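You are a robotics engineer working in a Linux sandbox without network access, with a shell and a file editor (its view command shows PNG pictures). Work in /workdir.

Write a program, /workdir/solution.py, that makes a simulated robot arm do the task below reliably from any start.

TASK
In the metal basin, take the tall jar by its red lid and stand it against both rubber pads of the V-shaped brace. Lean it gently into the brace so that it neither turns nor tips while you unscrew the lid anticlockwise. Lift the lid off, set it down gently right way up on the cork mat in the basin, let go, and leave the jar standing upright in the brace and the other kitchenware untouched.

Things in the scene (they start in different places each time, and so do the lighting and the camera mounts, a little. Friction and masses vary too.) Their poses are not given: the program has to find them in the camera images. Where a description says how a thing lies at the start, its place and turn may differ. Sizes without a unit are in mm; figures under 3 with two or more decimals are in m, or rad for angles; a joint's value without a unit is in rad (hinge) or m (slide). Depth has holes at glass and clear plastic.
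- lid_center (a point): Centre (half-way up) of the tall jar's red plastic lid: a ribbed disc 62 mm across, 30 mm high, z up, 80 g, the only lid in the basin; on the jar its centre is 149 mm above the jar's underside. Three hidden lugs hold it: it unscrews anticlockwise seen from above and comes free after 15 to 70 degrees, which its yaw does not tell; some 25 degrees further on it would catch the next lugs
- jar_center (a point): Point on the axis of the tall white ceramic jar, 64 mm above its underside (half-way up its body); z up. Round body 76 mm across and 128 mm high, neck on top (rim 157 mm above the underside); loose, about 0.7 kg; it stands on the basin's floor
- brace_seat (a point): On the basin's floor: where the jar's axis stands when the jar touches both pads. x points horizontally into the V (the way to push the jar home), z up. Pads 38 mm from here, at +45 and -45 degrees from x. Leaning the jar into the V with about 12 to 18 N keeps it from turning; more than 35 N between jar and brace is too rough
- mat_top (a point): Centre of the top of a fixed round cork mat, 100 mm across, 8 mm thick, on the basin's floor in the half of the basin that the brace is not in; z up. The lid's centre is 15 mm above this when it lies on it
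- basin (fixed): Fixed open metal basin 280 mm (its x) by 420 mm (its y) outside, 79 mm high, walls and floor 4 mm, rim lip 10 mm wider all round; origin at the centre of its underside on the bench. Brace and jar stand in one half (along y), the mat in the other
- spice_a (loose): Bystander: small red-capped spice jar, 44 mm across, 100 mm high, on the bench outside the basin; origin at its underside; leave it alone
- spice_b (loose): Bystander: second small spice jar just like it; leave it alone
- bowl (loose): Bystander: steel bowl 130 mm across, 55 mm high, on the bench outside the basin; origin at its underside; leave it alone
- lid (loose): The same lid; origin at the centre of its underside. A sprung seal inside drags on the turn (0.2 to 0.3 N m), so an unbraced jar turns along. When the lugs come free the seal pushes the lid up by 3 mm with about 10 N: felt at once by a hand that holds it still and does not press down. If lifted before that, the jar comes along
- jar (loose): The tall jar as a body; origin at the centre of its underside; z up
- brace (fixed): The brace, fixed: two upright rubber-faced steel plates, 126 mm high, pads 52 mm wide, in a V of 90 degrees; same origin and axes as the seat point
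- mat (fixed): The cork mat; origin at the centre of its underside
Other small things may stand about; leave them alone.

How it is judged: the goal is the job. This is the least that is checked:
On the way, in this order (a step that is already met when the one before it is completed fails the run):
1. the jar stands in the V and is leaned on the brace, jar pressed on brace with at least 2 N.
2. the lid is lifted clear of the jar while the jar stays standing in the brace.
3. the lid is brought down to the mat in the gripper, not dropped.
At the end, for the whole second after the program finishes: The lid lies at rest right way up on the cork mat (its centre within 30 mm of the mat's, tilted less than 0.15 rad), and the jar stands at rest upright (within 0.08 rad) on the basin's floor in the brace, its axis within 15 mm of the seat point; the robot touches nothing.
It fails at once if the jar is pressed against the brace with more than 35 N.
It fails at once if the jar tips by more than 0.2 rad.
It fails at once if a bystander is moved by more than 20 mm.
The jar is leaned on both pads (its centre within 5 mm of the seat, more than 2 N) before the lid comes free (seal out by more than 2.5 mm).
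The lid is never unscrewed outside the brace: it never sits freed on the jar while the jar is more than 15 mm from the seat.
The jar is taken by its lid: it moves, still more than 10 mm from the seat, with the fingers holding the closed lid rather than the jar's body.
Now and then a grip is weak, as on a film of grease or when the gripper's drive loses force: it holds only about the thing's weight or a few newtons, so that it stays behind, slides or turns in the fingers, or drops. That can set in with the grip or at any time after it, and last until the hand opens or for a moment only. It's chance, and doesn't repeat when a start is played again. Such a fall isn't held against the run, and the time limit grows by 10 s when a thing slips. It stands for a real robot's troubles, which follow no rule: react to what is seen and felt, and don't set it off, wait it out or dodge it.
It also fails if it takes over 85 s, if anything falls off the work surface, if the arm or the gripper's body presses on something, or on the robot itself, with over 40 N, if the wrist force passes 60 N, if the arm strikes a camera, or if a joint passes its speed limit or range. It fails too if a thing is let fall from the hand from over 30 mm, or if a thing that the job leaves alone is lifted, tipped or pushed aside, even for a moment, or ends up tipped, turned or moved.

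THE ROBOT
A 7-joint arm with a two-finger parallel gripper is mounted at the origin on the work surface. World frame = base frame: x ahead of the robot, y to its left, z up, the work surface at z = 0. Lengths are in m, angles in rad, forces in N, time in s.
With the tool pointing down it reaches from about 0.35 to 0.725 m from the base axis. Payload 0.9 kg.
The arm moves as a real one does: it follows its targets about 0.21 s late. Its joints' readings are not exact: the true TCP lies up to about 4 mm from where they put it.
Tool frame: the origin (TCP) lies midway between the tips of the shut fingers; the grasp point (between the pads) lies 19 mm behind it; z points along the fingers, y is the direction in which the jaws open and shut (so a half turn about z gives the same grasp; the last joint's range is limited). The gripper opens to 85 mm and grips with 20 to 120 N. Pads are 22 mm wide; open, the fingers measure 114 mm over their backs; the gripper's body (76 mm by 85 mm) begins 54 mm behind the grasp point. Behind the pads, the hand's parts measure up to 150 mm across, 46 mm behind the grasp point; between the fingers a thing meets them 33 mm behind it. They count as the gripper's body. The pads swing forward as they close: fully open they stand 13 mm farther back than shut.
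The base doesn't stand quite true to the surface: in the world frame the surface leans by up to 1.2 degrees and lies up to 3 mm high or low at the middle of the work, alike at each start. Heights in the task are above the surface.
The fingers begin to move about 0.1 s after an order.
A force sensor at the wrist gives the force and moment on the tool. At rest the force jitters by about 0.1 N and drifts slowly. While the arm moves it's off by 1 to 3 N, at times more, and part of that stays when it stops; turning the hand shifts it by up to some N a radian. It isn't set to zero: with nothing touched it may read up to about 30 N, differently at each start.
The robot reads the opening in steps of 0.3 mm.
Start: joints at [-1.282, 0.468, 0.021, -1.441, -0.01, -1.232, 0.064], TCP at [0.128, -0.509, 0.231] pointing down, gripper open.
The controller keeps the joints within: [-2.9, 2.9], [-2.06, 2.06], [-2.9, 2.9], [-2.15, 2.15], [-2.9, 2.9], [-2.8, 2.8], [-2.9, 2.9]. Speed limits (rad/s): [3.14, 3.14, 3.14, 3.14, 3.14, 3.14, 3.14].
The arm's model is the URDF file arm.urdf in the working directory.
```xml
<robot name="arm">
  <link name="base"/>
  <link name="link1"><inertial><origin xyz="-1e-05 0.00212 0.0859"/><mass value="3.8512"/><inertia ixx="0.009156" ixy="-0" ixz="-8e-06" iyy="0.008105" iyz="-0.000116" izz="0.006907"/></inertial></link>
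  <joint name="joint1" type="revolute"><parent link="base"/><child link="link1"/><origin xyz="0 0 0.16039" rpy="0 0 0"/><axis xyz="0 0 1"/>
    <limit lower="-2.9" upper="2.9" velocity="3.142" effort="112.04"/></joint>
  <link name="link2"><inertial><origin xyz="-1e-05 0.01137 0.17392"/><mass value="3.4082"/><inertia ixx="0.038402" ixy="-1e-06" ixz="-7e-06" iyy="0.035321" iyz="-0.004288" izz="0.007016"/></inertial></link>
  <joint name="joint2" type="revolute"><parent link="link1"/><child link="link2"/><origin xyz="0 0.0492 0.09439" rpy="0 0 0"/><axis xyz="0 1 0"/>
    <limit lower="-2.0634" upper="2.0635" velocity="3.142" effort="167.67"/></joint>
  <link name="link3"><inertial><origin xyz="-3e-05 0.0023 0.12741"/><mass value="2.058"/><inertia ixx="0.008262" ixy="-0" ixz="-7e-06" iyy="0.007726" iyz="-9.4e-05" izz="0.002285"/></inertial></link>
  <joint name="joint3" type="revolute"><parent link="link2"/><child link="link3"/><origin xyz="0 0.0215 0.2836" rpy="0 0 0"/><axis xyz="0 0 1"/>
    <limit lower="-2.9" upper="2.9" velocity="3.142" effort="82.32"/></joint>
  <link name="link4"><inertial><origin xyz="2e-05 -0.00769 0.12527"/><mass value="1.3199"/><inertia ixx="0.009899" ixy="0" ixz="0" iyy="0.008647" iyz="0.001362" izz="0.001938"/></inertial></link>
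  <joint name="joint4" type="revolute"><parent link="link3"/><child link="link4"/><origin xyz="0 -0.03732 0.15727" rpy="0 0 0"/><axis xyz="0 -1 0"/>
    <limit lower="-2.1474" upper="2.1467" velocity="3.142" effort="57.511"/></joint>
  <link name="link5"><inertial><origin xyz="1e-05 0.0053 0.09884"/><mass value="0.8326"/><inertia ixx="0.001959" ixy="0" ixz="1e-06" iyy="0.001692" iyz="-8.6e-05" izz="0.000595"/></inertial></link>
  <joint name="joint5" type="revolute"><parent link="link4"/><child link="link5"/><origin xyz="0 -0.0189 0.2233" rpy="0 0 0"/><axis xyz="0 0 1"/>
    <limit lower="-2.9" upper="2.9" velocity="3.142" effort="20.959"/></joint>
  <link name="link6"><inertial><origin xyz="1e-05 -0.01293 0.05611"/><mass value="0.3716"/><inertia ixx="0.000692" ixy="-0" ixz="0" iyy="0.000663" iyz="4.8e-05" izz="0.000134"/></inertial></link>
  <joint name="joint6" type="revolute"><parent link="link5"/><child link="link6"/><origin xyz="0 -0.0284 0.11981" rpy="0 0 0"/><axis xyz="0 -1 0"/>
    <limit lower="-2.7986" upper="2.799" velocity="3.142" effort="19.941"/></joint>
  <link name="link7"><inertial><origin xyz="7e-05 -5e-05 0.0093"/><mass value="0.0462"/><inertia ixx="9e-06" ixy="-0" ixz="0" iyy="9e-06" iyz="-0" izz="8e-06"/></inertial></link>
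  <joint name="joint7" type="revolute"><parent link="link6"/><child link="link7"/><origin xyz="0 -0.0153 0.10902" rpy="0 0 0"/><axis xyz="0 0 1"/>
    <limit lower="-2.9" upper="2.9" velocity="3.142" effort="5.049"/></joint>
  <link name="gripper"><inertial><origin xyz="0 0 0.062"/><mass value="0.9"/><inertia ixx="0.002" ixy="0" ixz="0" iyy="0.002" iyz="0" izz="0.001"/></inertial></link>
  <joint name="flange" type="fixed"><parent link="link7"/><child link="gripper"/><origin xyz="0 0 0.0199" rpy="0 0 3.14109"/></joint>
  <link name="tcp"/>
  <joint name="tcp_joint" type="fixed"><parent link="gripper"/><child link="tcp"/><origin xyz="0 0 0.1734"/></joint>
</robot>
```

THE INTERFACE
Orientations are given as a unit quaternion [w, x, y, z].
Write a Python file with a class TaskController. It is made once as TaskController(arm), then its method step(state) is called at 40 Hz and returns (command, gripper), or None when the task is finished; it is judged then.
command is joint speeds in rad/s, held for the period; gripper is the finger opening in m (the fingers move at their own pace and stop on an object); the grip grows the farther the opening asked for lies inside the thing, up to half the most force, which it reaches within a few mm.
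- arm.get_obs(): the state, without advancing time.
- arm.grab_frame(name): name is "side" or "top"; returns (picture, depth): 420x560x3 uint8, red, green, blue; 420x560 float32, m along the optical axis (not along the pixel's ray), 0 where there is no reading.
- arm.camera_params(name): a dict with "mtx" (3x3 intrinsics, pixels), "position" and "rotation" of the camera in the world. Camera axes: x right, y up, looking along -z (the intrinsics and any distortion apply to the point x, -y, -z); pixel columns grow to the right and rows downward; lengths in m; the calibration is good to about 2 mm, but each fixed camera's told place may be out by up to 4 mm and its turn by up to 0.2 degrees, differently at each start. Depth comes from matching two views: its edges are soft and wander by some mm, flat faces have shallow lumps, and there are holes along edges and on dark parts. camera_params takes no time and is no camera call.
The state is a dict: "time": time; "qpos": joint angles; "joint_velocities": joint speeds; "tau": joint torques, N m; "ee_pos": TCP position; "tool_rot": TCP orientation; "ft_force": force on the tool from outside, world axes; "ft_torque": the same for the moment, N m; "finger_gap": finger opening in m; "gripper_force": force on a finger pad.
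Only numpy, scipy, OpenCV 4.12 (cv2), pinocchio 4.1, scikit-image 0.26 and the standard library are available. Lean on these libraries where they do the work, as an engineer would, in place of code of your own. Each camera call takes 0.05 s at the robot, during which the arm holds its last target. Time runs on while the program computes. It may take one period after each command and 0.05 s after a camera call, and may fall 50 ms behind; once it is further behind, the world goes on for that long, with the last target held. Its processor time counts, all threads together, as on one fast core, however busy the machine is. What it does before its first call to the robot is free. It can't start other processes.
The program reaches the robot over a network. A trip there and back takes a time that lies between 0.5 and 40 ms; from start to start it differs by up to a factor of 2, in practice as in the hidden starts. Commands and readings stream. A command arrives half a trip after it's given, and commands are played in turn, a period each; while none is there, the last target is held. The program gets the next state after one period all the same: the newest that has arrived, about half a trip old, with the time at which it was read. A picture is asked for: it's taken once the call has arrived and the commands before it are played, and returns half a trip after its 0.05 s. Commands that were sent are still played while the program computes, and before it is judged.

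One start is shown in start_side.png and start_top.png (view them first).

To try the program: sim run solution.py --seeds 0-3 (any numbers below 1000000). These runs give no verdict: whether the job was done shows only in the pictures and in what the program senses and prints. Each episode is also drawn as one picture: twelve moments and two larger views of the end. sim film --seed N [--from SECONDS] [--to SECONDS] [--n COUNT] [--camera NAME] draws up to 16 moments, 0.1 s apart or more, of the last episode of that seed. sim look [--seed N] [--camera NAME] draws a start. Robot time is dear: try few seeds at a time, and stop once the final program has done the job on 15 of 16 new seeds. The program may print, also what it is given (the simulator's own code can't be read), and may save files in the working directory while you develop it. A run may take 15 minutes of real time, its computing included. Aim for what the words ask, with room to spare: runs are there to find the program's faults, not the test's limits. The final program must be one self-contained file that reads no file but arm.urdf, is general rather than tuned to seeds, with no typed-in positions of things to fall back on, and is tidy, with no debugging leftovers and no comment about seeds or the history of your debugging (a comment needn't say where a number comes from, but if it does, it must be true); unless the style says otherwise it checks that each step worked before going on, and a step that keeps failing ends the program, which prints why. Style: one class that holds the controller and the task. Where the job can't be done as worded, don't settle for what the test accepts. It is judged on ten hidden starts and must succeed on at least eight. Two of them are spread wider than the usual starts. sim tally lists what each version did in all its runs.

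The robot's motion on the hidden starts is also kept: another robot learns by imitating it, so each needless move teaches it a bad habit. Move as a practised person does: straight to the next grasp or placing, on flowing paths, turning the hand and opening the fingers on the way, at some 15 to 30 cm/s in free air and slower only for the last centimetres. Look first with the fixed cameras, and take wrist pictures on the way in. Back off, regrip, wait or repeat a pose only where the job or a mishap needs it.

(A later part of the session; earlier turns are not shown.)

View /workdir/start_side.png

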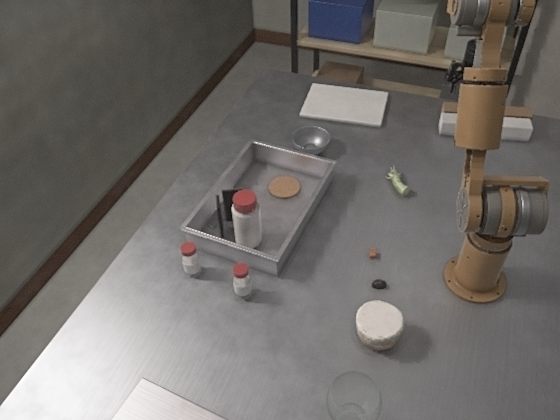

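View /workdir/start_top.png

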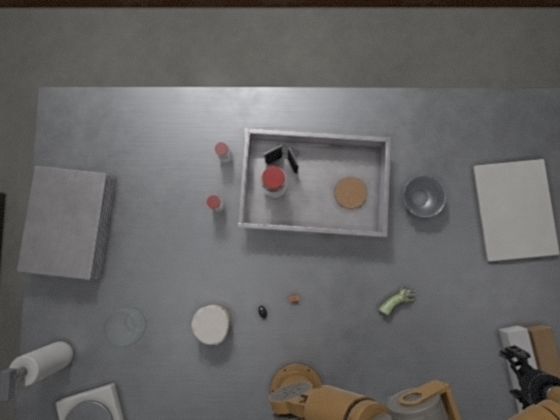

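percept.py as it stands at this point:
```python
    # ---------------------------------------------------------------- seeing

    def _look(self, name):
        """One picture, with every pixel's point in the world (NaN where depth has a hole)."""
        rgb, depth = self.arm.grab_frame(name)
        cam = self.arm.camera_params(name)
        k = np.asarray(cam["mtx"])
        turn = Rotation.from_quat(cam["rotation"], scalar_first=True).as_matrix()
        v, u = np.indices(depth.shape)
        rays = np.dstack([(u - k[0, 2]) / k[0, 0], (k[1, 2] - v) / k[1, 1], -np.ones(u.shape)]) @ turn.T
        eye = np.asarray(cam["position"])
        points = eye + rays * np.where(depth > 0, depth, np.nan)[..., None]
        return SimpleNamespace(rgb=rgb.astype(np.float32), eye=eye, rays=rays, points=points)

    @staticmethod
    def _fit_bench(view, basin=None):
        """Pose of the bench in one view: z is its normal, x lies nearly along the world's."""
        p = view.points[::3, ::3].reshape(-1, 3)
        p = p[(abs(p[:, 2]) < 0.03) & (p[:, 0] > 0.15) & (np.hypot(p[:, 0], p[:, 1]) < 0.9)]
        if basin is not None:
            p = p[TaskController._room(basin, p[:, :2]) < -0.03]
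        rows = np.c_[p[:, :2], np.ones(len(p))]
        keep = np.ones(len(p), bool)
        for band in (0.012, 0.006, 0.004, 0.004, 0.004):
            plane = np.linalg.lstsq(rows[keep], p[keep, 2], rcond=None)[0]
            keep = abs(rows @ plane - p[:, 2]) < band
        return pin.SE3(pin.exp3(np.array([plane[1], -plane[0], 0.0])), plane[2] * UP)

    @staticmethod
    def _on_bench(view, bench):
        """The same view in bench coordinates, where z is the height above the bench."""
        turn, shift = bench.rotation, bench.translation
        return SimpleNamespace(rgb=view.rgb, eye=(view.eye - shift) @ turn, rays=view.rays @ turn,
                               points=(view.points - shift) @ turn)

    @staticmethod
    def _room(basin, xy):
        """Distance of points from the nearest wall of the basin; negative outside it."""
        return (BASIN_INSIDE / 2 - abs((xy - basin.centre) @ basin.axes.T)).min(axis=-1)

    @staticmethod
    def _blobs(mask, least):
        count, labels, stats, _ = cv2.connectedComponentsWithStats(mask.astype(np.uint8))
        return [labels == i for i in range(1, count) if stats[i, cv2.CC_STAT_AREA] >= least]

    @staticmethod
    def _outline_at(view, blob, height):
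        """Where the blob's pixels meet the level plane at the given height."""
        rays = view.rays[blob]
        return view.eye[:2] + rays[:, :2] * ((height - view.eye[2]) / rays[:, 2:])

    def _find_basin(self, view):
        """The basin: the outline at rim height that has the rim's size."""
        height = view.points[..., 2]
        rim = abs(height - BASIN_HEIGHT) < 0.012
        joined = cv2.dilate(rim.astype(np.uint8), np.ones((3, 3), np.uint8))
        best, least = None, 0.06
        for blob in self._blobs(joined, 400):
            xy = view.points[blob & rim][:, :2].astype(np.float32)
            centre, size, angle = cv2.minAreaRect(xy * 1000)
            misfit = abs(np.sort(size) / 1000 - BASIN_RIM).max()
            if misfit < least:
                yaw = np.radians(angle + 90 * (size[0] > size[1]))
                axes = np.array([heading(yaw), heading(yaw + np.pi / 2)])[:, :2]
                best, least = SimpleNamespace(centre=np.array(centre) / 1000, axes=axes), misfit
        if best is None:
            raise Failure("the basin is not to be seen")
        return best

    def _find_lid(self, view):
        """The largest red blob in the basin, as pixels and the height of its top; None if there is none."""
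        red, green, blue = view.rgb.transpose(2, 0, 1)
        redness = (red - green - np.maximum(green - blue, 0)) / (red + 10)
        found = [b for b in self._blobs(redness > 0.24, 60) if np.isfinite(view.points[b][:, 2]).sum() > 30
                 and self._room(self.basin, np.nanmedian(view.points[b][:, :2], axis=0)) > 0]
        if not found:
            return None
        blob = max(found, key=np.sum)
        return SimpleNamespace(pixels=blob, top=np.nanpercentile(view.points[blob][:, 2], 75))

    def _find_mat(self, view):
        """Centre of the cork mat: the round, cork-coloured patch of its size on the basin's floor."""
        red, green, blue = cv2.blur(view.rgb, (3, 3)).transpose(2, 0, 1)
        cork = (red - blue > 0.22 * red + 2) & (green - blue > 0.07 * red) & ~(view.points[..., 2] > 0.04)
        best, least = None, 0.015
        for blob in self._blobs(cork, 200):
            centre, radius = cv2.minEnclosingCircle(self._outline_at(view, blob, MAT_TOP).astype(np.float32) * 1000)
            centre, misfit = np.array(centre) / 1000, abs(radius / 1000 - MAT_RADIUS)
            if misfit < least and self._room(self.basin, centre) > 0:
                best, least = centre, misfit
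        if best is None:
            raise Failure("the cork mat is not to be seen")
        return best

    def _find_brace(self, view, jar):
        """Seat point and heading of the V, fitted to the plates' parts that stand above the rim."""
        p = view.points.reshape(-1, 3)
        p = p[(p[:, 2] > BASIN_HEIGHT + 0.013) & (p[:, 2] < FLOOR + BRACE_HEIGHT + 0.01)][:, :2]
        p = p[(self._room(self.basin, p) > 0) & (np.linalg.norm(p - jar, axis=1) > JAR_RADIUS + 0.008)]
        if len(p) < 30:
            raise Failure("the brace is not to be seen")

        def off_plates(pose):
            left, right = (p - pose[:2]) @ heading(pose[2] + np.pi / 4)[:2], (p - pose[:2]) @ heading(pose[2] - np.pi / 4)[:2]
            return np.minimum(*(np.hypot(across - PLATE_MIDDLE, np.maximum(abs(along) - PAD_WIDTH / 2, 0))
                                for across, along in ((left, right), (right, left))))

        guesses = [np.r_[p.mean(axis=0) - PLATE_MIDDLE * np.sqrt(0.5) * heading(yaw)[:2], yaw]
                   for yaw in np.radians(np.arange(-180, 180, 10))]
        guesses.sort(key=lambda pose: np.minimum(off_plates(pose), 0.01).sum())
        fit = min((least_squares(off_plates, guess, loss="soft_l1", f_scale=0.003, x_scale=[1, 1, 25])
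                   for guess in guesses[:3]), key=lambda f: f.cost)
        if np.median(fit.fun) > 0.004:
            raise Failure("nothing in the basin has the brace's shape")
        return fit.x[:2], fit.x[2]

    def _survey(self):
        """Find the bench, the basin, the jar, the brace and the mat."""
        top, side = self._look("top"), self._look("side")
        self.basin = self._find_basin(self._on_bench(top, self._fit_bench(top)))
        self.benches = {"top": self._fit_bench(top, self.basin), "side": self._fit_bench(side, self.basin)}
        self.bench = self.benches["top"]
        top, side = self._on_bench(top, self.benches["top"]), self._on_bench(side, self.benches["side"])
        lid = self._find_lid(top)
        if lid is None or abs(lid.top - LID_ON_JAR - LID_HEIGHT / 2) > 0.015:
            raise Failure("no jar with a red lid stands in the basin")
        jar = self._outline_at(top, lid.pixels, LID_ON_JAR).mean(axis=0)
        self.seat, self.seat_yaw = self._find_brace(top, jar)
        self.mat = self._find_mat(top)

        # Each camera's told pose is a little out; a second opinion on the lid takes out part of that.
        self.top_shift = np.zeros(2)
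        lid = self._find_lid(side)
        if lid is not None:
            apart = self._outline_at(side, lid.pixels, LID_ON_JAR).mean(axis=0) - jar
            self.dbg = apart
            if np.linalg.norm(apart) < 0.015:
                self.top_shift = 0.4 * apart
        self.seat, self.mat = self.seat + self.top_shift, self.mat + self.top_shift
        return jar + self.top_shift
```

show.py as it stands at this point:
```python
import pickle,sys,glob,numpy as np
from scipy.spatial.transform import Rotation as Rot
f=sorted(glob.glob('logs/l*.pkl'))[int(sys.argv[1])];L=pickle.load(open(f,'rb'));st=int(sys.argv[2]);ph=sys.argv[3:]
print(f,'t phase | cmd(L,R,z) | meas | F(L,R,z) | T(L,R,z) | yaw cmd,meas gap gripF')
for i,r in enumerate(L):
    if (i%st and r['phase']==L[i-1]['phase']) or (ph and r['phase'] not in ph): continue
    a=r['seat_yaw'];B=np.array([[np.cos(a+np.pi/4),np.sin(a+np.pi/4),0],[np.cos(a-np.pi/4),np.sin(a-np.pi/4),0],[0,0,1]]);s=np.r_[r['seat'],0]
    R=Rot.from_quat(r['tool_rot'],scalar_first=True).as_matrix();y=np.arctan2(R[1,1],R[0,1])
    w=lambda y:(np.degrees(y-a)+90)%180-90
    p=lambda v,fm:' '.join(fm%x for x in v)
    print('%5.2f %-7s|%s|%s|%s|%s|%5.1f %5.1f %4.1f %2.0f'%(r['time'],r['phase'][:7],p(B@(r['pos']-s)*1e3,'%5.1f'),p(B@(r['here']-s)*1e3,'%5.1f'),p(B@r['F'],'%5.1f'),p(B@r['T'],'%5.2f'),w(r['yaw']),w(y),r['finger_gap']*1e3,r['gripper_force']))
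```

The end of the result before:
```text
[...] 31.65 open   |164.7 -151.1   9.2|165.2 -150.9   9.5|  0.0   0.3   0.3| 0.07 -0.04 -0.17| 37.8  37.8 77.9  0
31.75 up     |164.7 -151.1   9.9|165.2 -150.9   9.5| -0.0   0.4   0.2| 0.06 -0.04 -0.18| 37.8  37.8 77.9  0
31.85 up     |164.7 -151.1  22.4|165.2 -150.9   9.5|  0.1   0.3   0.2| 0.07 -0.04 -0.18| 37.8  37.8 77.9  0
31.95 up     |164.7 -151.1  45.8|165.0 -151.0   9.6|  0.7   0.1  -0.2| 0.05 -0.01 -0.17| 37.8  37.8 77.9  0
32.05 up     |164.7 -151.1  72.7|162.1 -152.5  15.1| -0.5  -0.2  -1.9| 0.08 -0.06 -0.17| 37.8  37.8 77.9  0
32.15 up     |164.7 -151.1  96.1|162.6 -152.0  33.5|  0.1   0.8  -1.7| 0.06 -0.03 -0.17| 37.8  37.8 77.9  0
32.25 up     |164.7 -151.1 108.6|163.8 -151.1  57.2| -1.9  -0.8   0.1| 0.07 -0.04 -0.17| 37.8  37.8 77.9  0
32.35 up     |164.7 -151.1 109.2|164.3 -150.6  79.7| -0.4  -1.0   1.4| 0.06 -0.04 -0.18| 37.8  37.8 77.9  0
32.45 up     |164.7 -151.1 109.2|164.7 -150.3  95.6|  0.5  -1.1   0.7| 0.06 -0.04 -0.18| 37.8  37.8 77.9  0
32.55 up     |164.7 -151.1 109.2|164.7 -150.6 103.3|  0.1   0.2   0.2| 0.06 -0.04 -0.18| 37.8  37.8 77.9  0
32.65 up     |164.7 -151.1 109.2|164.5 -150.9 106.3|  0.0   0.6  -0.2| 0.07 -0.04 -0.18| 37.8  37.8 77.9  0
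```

```bash
cd /workdir; python show.py -1 6 padL down lean | tail -48
```

View /workdir/pics/film_13_1.png

```text
12.55 padL   | -6.8   8.3 145.0|-10.6   8.4 145.7| -1.9  -7.2  -1.5| 1.40 -0.37 -0.06|-28.6 -28.7 61.0 67
12.70 padL   | -5.9   8.3 145.0|-10.3   8.7 145.7| -2.4  -7.9  -1.6| 1.47 -0.47 -0.07|-28.6 -28.8 61.0 67
12.85 padL   | -5.0   8.3 145.0| -9.8   8.7 145.3| -2.8  -6.9  -3.5| 1.33 -0.61 -0.09|-28.6 -28.8 61.0 67
13.00 padL   | -4.1   8.3 145.0| -9.2   8.7 144.9| -3.6  -5.9  -4.5| 1.24 -0.67 -0.10|-28.6 -28.8 61.0 67
13.15 padL   | -3.2   8.3 145.0| -8.4   8.6 144.6| -3.4  -6.0  -5.4| 1.18 -0.68 -0.11|-28.6 -28.8 61.0 67
13.30 padL   | -2.3   8.3 145.0| -7.6   8.7 144.5| -3.0  -5.7  -6.0| 1.15 -0.68 -0.11|-28.6 -28.9 61.0 67
13.45 padL   | -1.4   8.3 145.0| -6.8   8.7 144.4| -3.6  -5.3  -6.2| 1.13 -0.67 -0.11|-28.6 -28.9 61.0 67
13.60 padL   | -0.5   8.3 145.0| -5.8   8.6 144.3| -3.4  -5.2  -6.7| 1.12 -0.66 -0.10|-28.6 -28.9 61.0 67
13.75 padL   |  0.4   8.3 145.0| -5.0   8.7 144.3| -3.0  -5.1  -6.8| 1.12 -0.66 -0.11|-28.6 -28.9 61.0 67
13.90 padL   |  1.3   8.3 145.0| -4.0   8.6 144.3| -3.1  -5.4  -7.2| 1.12 -0.65 -0.10|-28.6 -28.9 61.0 67
14.05 padL   |  2.2   8.3 145.0| -3.1   8.6 144.3| -3.3  -5.2  -6.8| 1.12 -0.65 -0.11|-28.6 -28.9 61.0 67
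14.20 padL   |  3.1   8.3 145.0| -2.2   8.6 144.3| -3.0  -5.2  -6.6| 1.12 -0.65 -0.11|-28.6 -28.9 61.0 67
14.35 padL   |  4.0   8.3 145.0| -1.3   8.6 144.3| -3.5  -5.5  -6.8| 1.12 -0.66 -0.11|-28.6 -28.9 61.0 67
14.50 padL   |  4.9   8.3 145.0| -0.4   8.7 144.3| -3.3  -6.0  -7.5| 1.12 -0.65 -0.10|-28.6 -28.9 61.0 67
14.65 padL   |  5.8   8.3 145.0|  0.5   8.6 144.3| -3.3  -5.4  -6.9| 1.12 -0.65 -0.11|-28.6 -28.9 61.0 67
14.80 padL   |  6.7   8.3 145.0|  1.4   8.6 144.2| -3.2  -5.2  -7.0| 1.12 -0.66 -0.11|-28.6 -28.9 61.0 67
14.95 padL   |  7.6   8.3 145.0|  1.7   8.6 144.3| -5.5  -5.6  -6.1| 1.14 -1.06 -0.10|-28.6 -28.9 61.0 67
15.10 padL   |  7.9   8.3 145.0|  1.8   8.7 144.3| -6.8  -5.8  -5.3| 1.26 -1.25 -0.04|-28.6 -28.9 61.0 67
15.25 padL   |  7.9   8.3 145.0|  2.0   8.7 144.3| -7.4  -6.3  -5.1| 1.33 -1.40 -0.04|-28.6 -28.9 61.0 67
15.40 padL   |  7.9   8.3 145.0|  2.0   8.8 144.3| -7.6  -6.2  -4.9| 1.32 -1.44 -0.02|-28.6 -28.9 61.0 67
15.55 padL   |  7.9   8.3 145.0|  2.0   8.8 144.3| -7.8  -6.2  -4.9| 1.33 -1.45 -0.00|-28.6 -28.9 61.0 67
15.60 down   |  7.9   8.3 144.8|  2.1   8.8 144.3| -7.8  -6.2  -5.0| 1.34 -1.45 -0.00|-28.6 -28.9 61.0 67
15.70 down   |  7.9   8.3 144.2|  2.0   8.8 144.3| -7.9  -6.1  -5.0| 1.33 -1.45 -0.01|-28.6 -28.9 61.0 67
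15.85 down   |  7.9   8.3 143.3|  2.0   8.8 144.3| -8.0  -6.6  -3.8| 1.39 -1.48 -0.02|-28.6 -28.9 61.0 67
16.00 down   |  7.9   8.3 142.4|  2.1   8.8 144.2| -7.7  -6.2  -2.4| 1.26 -1.37  0.01|-28.6 -28.9 61.0 67
16.15 down   |  7.9   8.3 141.5|  2.1   8.8 144.0| -7.6  -7.2  -0.4| 1.37 -1.34  0.02|-28.6 -28.9 61.0 67
16.30 down   |  7.9   8.3 140.6|  2.4   8.9 143.9| -8.4  -8.4   1.5| 1.59 -1.52  0.04|-28.6 -28.9 61.0 67
16.45 down   |  7.9   8.3 140.3|  2.5   9.0 143.8| -9.1 -10.0   3.7| 1.94 -1.64  0.07|-28.6 -28.9 61.0 68
16.60 down   |  7.9   8.3 140.3|  2.5   9.1 143.7| -9.9 -11.1   5.1| 2.14 -1.78  0.07|-28.6 -28.9 61.0 68
16.75 down   |  7.9   8.3 140.3|  2.5   9.1 143.7|-10.2 -11.6   5.7| 2.23 -1.82  0.07|-28.6 -28.9 61.0 68
16.90 down   |  7.9   8.3 140.3|  2.5   9.1 143.7|-10.2 -11.6   5.7| 2.24 -1.84  0.07|-28.6 -28.9 61.0 68
16.95 lean   |  8.0   8.3 140.4|  2.5   9.1 143.7|-10.4 -11.7   5.7| 2.24 -1.84  0.07|-28.6 -28.9 61.0 68
17.05 lean   |  8.0   8.3 140.6|  2.5   9.1 143.7|-10.3 -11.7   5.7| 2.25 -1.85  0.07|-28.6 -28.9 61.0 68
17.20 lean   |  8.0   8.2 140.8|  2.5   9.1 143.7|-10.6 -10.9   5.3| 2.09 -1.90  0.05|-28.6 -28.9 61.0 68
17.35 lean   |  8.1   8.1 141.0|  2.5   9.1 143.7|-10.2 -10.9   4.8| 2.10 -1.84  0.06|-28.6 -28.9 61.0 68
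17.50 lean   |  8.1   8.1 141.3|  2.5   9.0 143.7|-10.5 -10.5   4.9| 2.04 -1.88  0.06|-28.6 -28.9 61.0 68
17.65 lean   |  8.2   8.0 141.5|  2.5   9.1 143.7|-10.5 -10.5   5.0| 2.03 -1.89  0.05|-28.6 -28.9 61.0 68
17.80 lean   |  8.2   8.0 141.7|  2.5   9.1 143.7|-10.5 -10.7   5.0| 2.04 -1.90  0.07|-28.6 -28.9 61.0 68
17.95 lean   |  8.3   7.9 141.9|  2.5   9.1 143.7|-10.4 -10.6   5.0| 2.05 -1.89  0.07|-28.6 -28.9 61.0 68
18.10 lean   |  8.3   7.9 142.2|  2.5   9.0 143.7|-10.2 -10.1   4.3| 1.97 -1.88  0.06|-28.6 -28.9 61.0 68
18.25 lean   |  8.4   7.9 142.3|  2.5   9.0 143.7|-10.4  -9.9   4.2| 1.95 -1.88  0.06|-28.6 -28.9 61.0 68
18.40 lean   |  8.4   7.8 142.5|  2.5   9.0 143.7|-10.4  -9.8   4.0| 1.93 -1.88  0.06|-28.6 -28.9 61.0 68
18.55 lean   |  8.5   7.8 142.7|  2.5   9.0 143.7|-10.5  -9.9   4.0| 1.93 -1.89  0.06|-28.6 -28.9 61.0 68
18.70 lean   |  8.5   7.8 142.9|  2.5   9.0 143.7|-10.4  -9.7   3.9| 1.91 -1.90  0.06|-28.6 -28.9 61.0 68
18.85 lean   |  8.6   7.8 143.1|  2.5   9.0 143.7|-10.4  -9.6   3.9| 1.90 -1.91  0.06|-28.6 -28.9 61.0 68
19.00 lean   |  8.6   7.8 143.2|  2.5   9.0 143.7|-10.4  -9.2   3.5| 1.83 -1.86  0.06|-28.6 -28.9 61.0 68
19.15 lean   |  8.7   7.8 143.4|  2.5   9.0 143.7|-10.2  -8.8   3.2| 1.75 -1.82  0.06|-28.6 -28.9 61.0 68
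19.30 lean   |  8.8   7.9 143.5|  2.5   9.0 143.7| -9.9  -8.4   2.9| 1.67 -1.76  0.06|-28.6 -28.9 61.0 68
```

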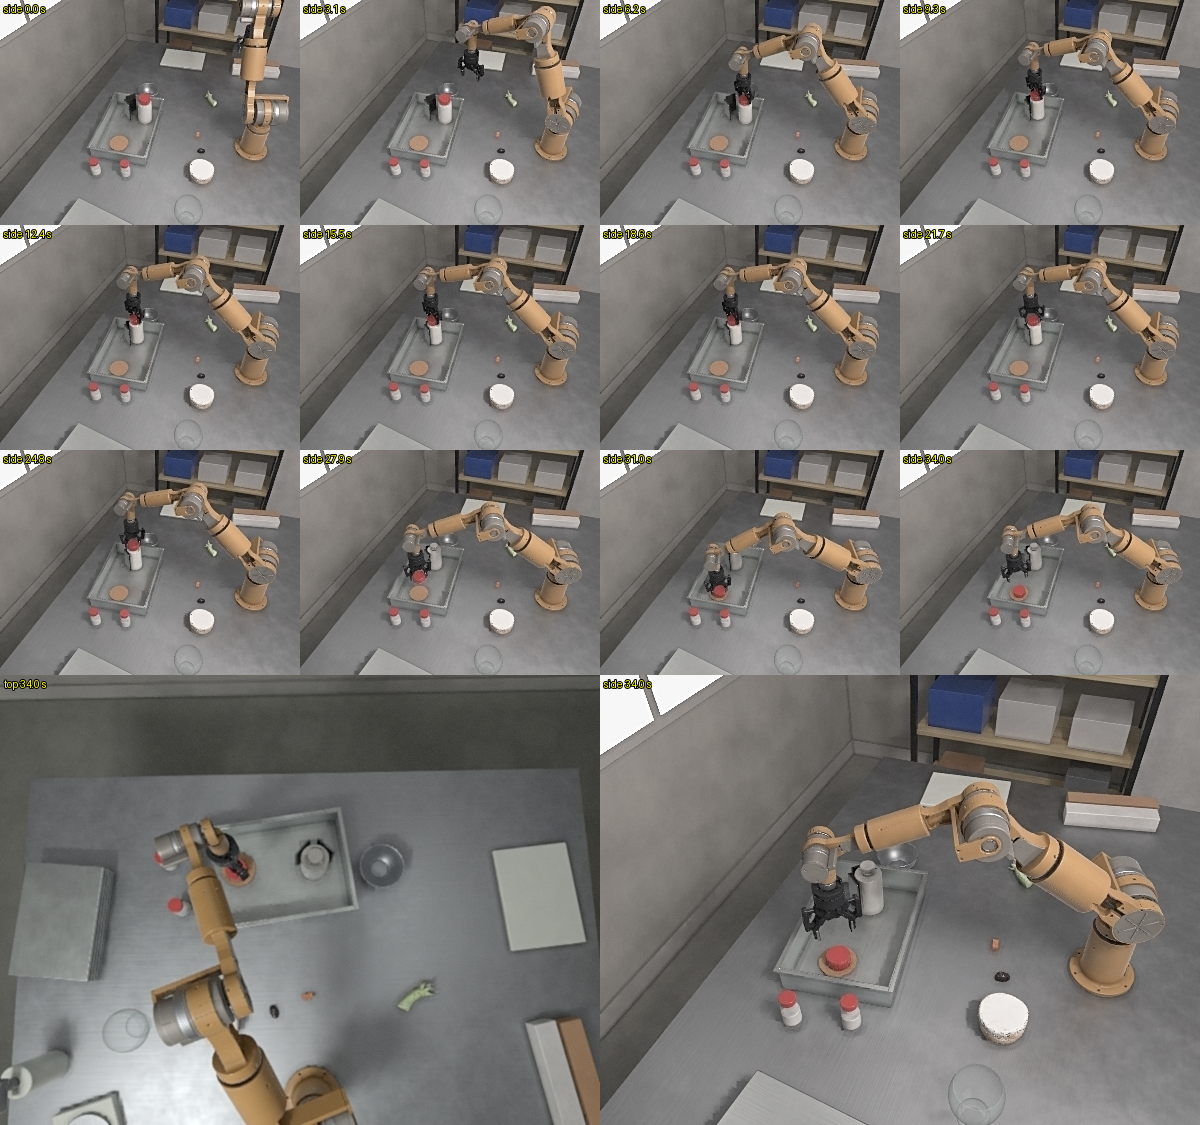

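```bash
cd /workdir; cat > solution.py <<'E'
"""Stand a jar in a V-shaped brace, unscrew its lid and lay the lid on a cork mat.

The fixed cameras find things to a few millimetres; the wrist's force sensor does the rest.
Positions are in the bench frame (z is the height above the bench), in m, rad, N and s.
The task is written as generators in which each `yield` lasts one control period.
"""
from collections import deque
from types import SimpleNamespace

import cv2
import numpy as np
import pinocchio as pin
from scipy.interpolate import BSpline
from scipy.optimize import least_squares
from scipy.spatial.transform import Rotation

UP = np.array([0.0, 0.0, 1.0])

# The things
BASIN_INSIDE = np.array([0.272, 0.412])
BASIN_RIM = np.array([0.300, 0.440])
BASIN_HEIGHT = 0.079
FLOOR = 0.004
JAR_RADIUS = 0.038
JAR_RIM = FLOOR + 0.157
LID_WIDTH = 0.062
LID_HEIGHT = 0.030
LID_ON_JAR = FLOOR + 0.149          # height of the lid's centre
BRACE_TOP = FLOOR + 0.126
BRACE_RADIUS = 0.065                # the plates lie within this of the seat
PAD_WIDTH = 0.052
PLATE_MIDDLE = JAR_RADIUS + 0.003   # from the seat to the middle of a plate's thickness
MAT_RADIUS = 0.050
MAT_TOP = FLOOR + 0.008

# The robot
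DT = 1 / 40
LAG = 0.21
JOINT_SPEED = 2.0
OPEN, AJAR, SHUT = 0.085, 0.078, 0.050
HAND_HALF = np.array([0.038, 0.075])    # across and along the jaws, at the hand's widest
GRIP_DEPTH = 0.015                      # TCP below the lid's centre
TRAVEL_HEIGHT = 0.235

# The motion
FREE_SPEED = 0.28
JAR_SPEED = 0.08
TOUCH_SPEED = 0.012
ACCELERATION = 0.7
TURN_RATE = 0.5
JAR_LIFT = 0.006
GIVE = 0.0007                       # m/s per N of force error
TOUCH = np.array([3.0, 3.0])        # on the left and the right pad
LEAN = np.array([11.5, 9.5])        # more on the left pad, which unscrewing unloads
ATTEMPTS = 6


class Failure(Exception):
    """The job cannot go on."""


class Slip(Exception):
    """The grip did not hold; `lost` tells whether the lid has to be looked for."""

    def __init__(self, why, lost=True):
        super().__init__(why)
        self.lost = lost


def heading(yaw):
    return np.array([np.cos(yaw), np.sin(yaw), 0.0])


class TaskController:
    def __init__(self, arm):
        self.arm = arm
        self.model = pin.buildModelFromUrdf("arm.urdf")
        self.data = self.model.createData()
        self.tcp = self.model.getFrameId("tcp")
        self.wrenches = deque(maxlen=8)
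        self.zero = np.zeros(6)
        self.opening = OPEN
        self.speed = 0.0
        self.seated = self.freed = False
        self.job = self._job()

    def step(self, state):
        self.state = state
        self.wrenches.append(np.r_[state["ft_force"], state["ft_torque"]])
        try:
            next(self.job)
        except StopIteration:
            return None
        except Failure as why:
            print(f"Stopped: {why}.")
            return None
        speeds = (self._joints_for(self.goal, self.yaw, self.q) - self.q) / DT
        speeds /= max(1.0, abs(speeds).max() / JOINT_SPEED)
        self.q = self.q + speeds * DT
        return speeds, self.opening

    # ---------------------------------------------------------------- the task

    def _job(self):
        lid = self._survey()
        self.q = np.array(self.state["qpos"])
        self.goal = self.here
        jaws = Rotation.from_quat(self.state["tool_rot"], scalar_first=True).apply([0, 1, 0])
        self.yaw = np.arctan2(jaws[1], jaws[0])
        yield from self._reach(lid, self._unscrewing_yaw())
        yield from self._grip()
        yield from self._seat_jar()
        yield from self._lean()
        yield from self._unscrew()
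        yield from self._lift_lid()
        yield from self._lay_lid()
        yield from self._withdraw()

    def _reach(self, lid, yaw):
        """Sweep over everything and come down around the lid."""
        grasp = lid - GRIP_DEPTH * UP
        above = np.r_[lid[:2], max(TRAVEL_HEIGHT, self.goal[2])]
        back = self.goal - above
        bend = above + back * min(0.5, 0.2 / (np.linalg.norm(back) + 1e-9))
        self.opening = OPEN
        yield from self._move([bend, above, grasp + 0.03 * UP, grasp], yaw, ease=0.15)
        yield from self._arrive(0.002)

    def _grip(self):
        """Close on the lid, zeroing the force sensor before the fingers get there."""
        self.opening = SHUT
        yield from self._wait(0.1)
        self.zero = np.mean(self.wrenches, axis=0)
        for _ in self._wait(1.0):
            if self.state["gripper_force"] > 20:
                break
            yield
        self.grip_height = self.here[2]

    def _seat_jar(self):
        """Carry the jar just clear of the floor until it touches both pads, and stand it there."""
        self.goal = np.r_[self.goal[:2], self.grip_height + 0.002]
        yield from self._move([np.r_[self.goal[:2], self.grip_height + JAR_LIFT]], speed=JAR_SPEED)
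        for _ in self._wait(1.0):
            if self.force[2] < -4.5:
                break
            yield
        into = heading(self.seat_yaw)
        mouth = np.r_[self.seat, self.goal[2]] - 0.004 * into
        lined_up = mouth - into * max((mouth - self.goal) @ into, 0) / 2
        yield from self._move([lined_up, mouth], speed=JAR_SPEED, end_speed=TOUCH_SPEED)
        yield from self._touch_pads()
        yield from self._stand_jar()

    def _touch_pads(self):
        touched = np.zeros(2, bool)
        for _ in self._wait(4.0):
            loads = self._pad_loads()
            fresh = (loads > 1.8) & ~touched
            touched |= fresh
            self.goal = self.goal - (0.5 * LAG * TOUCH_SPEED * fresh) @ self.pads
            if touched.all():
                return
            self.goal = self.goal + DT * np.where(touched, GIVE * (TOUCH - loads), TOUCH_SPEED) @ self.pads
            yield
        raise Failure("the pads are not felt")

    def _stand_jar(self):
        for _ in self._wait(3.0):
            if self.force[2] > 3 or self.force[2] > -2 and self.here[2] < self.grip_height + 0.002:
                return
            self._press(TOUCH)
            near = self.goal[2] < self.grip_height - 0.001
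            self.goal = self.goal - DT * (0.005 if near else 0.02) * UP
            yield
        raise Failure("the floor is not felt")

    def _lean(self):
        for _ in self._wait(4.0):
            if abs(LEAN + self.pads @ self.force).max() < 2 and self._pad_loads().min() > 4:
                return
            self._press(LEAN, down=1.0)
            yield
        raise Failure("no lean")

    def _unscrew(self):
        start = self.yaw
        level = self.force[2]
        while self.yaw - start < np.radians(90):
            self._press(LEAN)
            self.yaw += TURN_RATE * DT
            if self.force[2] - level > 6:
                break
            yield
        for _ in self._wait(0.3):
            yield

    def _lift_lid(self):
        self.floor_grip = self.grip_height
        yield from self._move([self.here - 0.001 * heading(self.seat_yaw) + 0.003 * UP], speed=0.03)
        yield from self._wait(0.15)
        while self.goal[2] < self.grip_height + 0.02:
            self._press(np.zeros(2))
            self.goal = self.goal + 0.04 * DT * UP
            yield
        self.speed = 0.04

    def _lay_lid(self):
        rest = np.r_[self.mat, self.grip_height - (LID_ON_JAR - LID_HEIGHT / 2 - MAT_TOP)]
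        top = self.grip_height + 0.055
        here = self.goal
        via = [np.r_[here[:2], top], np.r_[(here[:2] + self.mat) / 2, top], np.r_[self.mat, top - 0.02], rest + 0.05 * UP, rest + 0.002 * UP]
        yield from self._move(via, end_speed=TOUCH_SPEED, ease=0.4)
        level = np.mean(self.wrenches, axis=0)[2] - self.zero[2]
        for _ in self._wait(2.0):
            if self.force[2] - level > 2:
                break
            self.goal = self.goal - TOUCH_SPEED * DT * UP
            yield
        self.goal = np.r_[self.goal[:2], self.here[2]]
        self.speed = 0

    def _withdraw(self):
        self.opening = AJAR
        yield from self._wait(0.15)
        yield from self._move([np.r_[self.goal[:2], 0.13]])
        yield from self._arrive(0.003)

    def _unscrewing_yaw(self):
        """Jaws that swing through the leaning direction as the lid turns, within the last joint's range."""
        seat = np.r_[self.seat, LID_ON_JAR]
        last = self._joints_for(seat, self.yaw, self.q, rounds=30)[6]
        yaws = self.seat_yaw - np.radians(30) + np.pi * np.arange(-3, 4)
        usable = np.clip(yaws, self.yaw + last - 2.7, self.yaw + last + 2.7 - np.radians(95))
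        return usable[np.argmin(4 * abs(usable - yaws) + abs(usable - self.yaw))]

    # ---------------------------------------------------------------- moving and feeling

    @property
    def here(self):
        return self.bench.actInv(np.asarray(self.state["ee_pos"]))

    @property
    def wrench(self):
        return np.mean(list(self.wrenches)[-3:], axis=0) - self.zero

    @property
    def force(self):
        return self.wrench[:3]

    def _pad_loads(self):
        """Push on the left and the right pad. Friction on one pad feels like a push on the other,
        but it also twists the jar, and by that twist it is taken out."""
        friction = self.wrench[5] / JAR_RADIUS
        return -self.pads @ self.force + [friction, -friction]

    def _press(self, on_pads, down=None):
        """One period of force control towards the given pushes on the pads and, if given, downwards."""
        error = (on_pads + self.pads @ self.force) @ self.pads
        if down is not None:
            error = error + (self.force[2] - down) * UP
        self.goal = self.goal + GIVE * DT * np.clip(error, -12, 12)

    def _joints_for(self, position, yaw, q, rounds=3):
        """Inverse kinematics from q for a hand square to the bench with its jaws along yaw; joint 3 stays put."""
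        jaws = heading(yaw)
        pose = self.bench * pin.SE3(np.column_stack([np.cross(UP, jaws), jaws, -UP]), position)
        for _ in range(rounds):
            jacobian = pin.computeFrameJacobian(self.model, self.data, q, self.tcp, pin.LOCAL)
            jacobian[:, 2] = 0
            pin.framesForwardKinematics(self.model, self.data, q)
            error = pin.log6(self.data.oMf[self.tcp].actInv(pose)).vector
            change = jacobian.T @ np.linalg.solve(jacobian @ jacobian.T + 1e-4 * np.eye(6), error)
            q = np.clip(q + change / max(1.0, abs(change).max() / 0.3),
                        self.model.lowerPositionLimit + 0.05, self.model.upperPositionLimit - 0.05)
        return q

    def _move(self, via, yaw=None, speed=FREE_SPEED, end_speed=0.0, ease=0.01):
        """Follow a spline with `via` as control points. Near its end the speed is held to the
        distance left over `ease`. The hand turns to `yaw` on the way."""
        points = np.array([self.goal, *via])
        degree = min(2, len(via))
        knots = np.r_[np.zeros(degree), np.linspace(0, 1, len(points) - degree + 1), np.ones(degree)]
        path = BSpline(knots, points, degree)(np.linspace(0, 1, 200))
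        steps = np.diff(path, axis=0)
        lengths = np.linalg.norm(steps, axis=1) + 1e-9
        along = np.r_[0, np.cumsum(lengths)]
        bends = np.linalg.norm(np.diff(steps / lengths[:, None], axis=0), axis=1) / lengths[1:]
        limits = np.minimum(speed, np.r_[self.speed, np.sqrt(1.5 * ACCELERATION / (bends + 1e-9)), end_speed])
        limits = np.minimum(limits, max(end_speed, 0.02) + (along[-1] - along) / ease)
        speeds = np.sqrt((limits ** 2 + 2 * ACCELERATION * abs(along[:, None] - along)).min(axis=1))
        times = np.r_[0, np.cumsum(2 * lengths / (speeds[1:] + speeds[:-1]))]
        first_yaw, turn = self.yaw, 0.0 if yaw is None else yaw - self.yaw
        duration = max(times[-1], abs(turn) / 0.9)
        for share in np.linspace(0, 1, int(duration / DT) + 2)[1:]:
            self.goal = np.array([np.interp(share * times[-1], times, axis) for axis in path.T])
            turned = min(1.0, share / 0.85)
            self.yaw = first_yaw + turn * turned ** 2 * (3 - 2 * turned)
            yield
        self.speed = end_speed

    def _arrive(self, within):
        """Let the lagging arm catch up with its goal."""
        for _ in self._wait(3 * LAG):
            if np.linalg.norm(self.here - self.goal) < within:
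                return
            yield

    @staticmethod
    def _wait(seconds):
        for _ in range(round(seconds / DT)):
            yield

E
sed -e '/self.dbg/d' -e 's/FLOOR + BRACE_HEIGHT/BRACE_TOP/' -e 's/        return jar + self.top_shift/        self.pads = np.array([heading(self.seat_yaw + np.pi \/ 4), heading(self.seat_yaw - np.pi \/ 4)])\n        return np.r_[jar + self.top_shift, LID_ON_JAR]/' percept.py >> solution.py
cat > wrap.py <<'E'

_Base = TaskController
class TaskController(_Base):
    def step(self, state):
        import pickle, os, time
        if not hasattr(self,'log'): self.log=[]
        out = _Base.step(self, state)
        if out is None:
            name='/workdir/logs/l%d.pkl'%(time.time()*1000)
            print(name); pickle.dump(self.log,open(name,'wb')); return None
        g=self.job; names=[]
        while g is not None and hasattr(g,'gi_code'):
            names.append(g.gi_code.co_name.strip('_')); g=g.gi_yieldfrom
        names=[n for n in names if n not in('job','move','wait','arrive','guard','attempt','open_jar','holding','watch')]
        ph=names[-1] if names else 'job'
        self.log.append(dict(state,phase=ph,pos=self.goal.copy(),yaw=self.yaw,q=self.q.copy(),here=self.here,F=state['ft_force']-self.zero[:3],T=state['ft_torque']-self.zero[3:],seat=self.seat,seat_yaw=self.seat_yaw,opening=self.opening,mat=self.mat))
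        return self.meddle(ph,out)
    def meddle(self,ph,out): return out
E
sed -i "s/sorted(glob.glob('logs\/l\*.pkl'))/sorted(glob.glob('logs\/l*.pkl'))/" show.py
sed -i 's/np.cross(UP, jaws), jaws, -UP/np.cross(jaws, -UP), jaws, -UP/' solution.py
cat solution.py wrap.py > dev.py; sim run dev.py --seeds 2-2; python show.py -1 3 | tail -n +38
```

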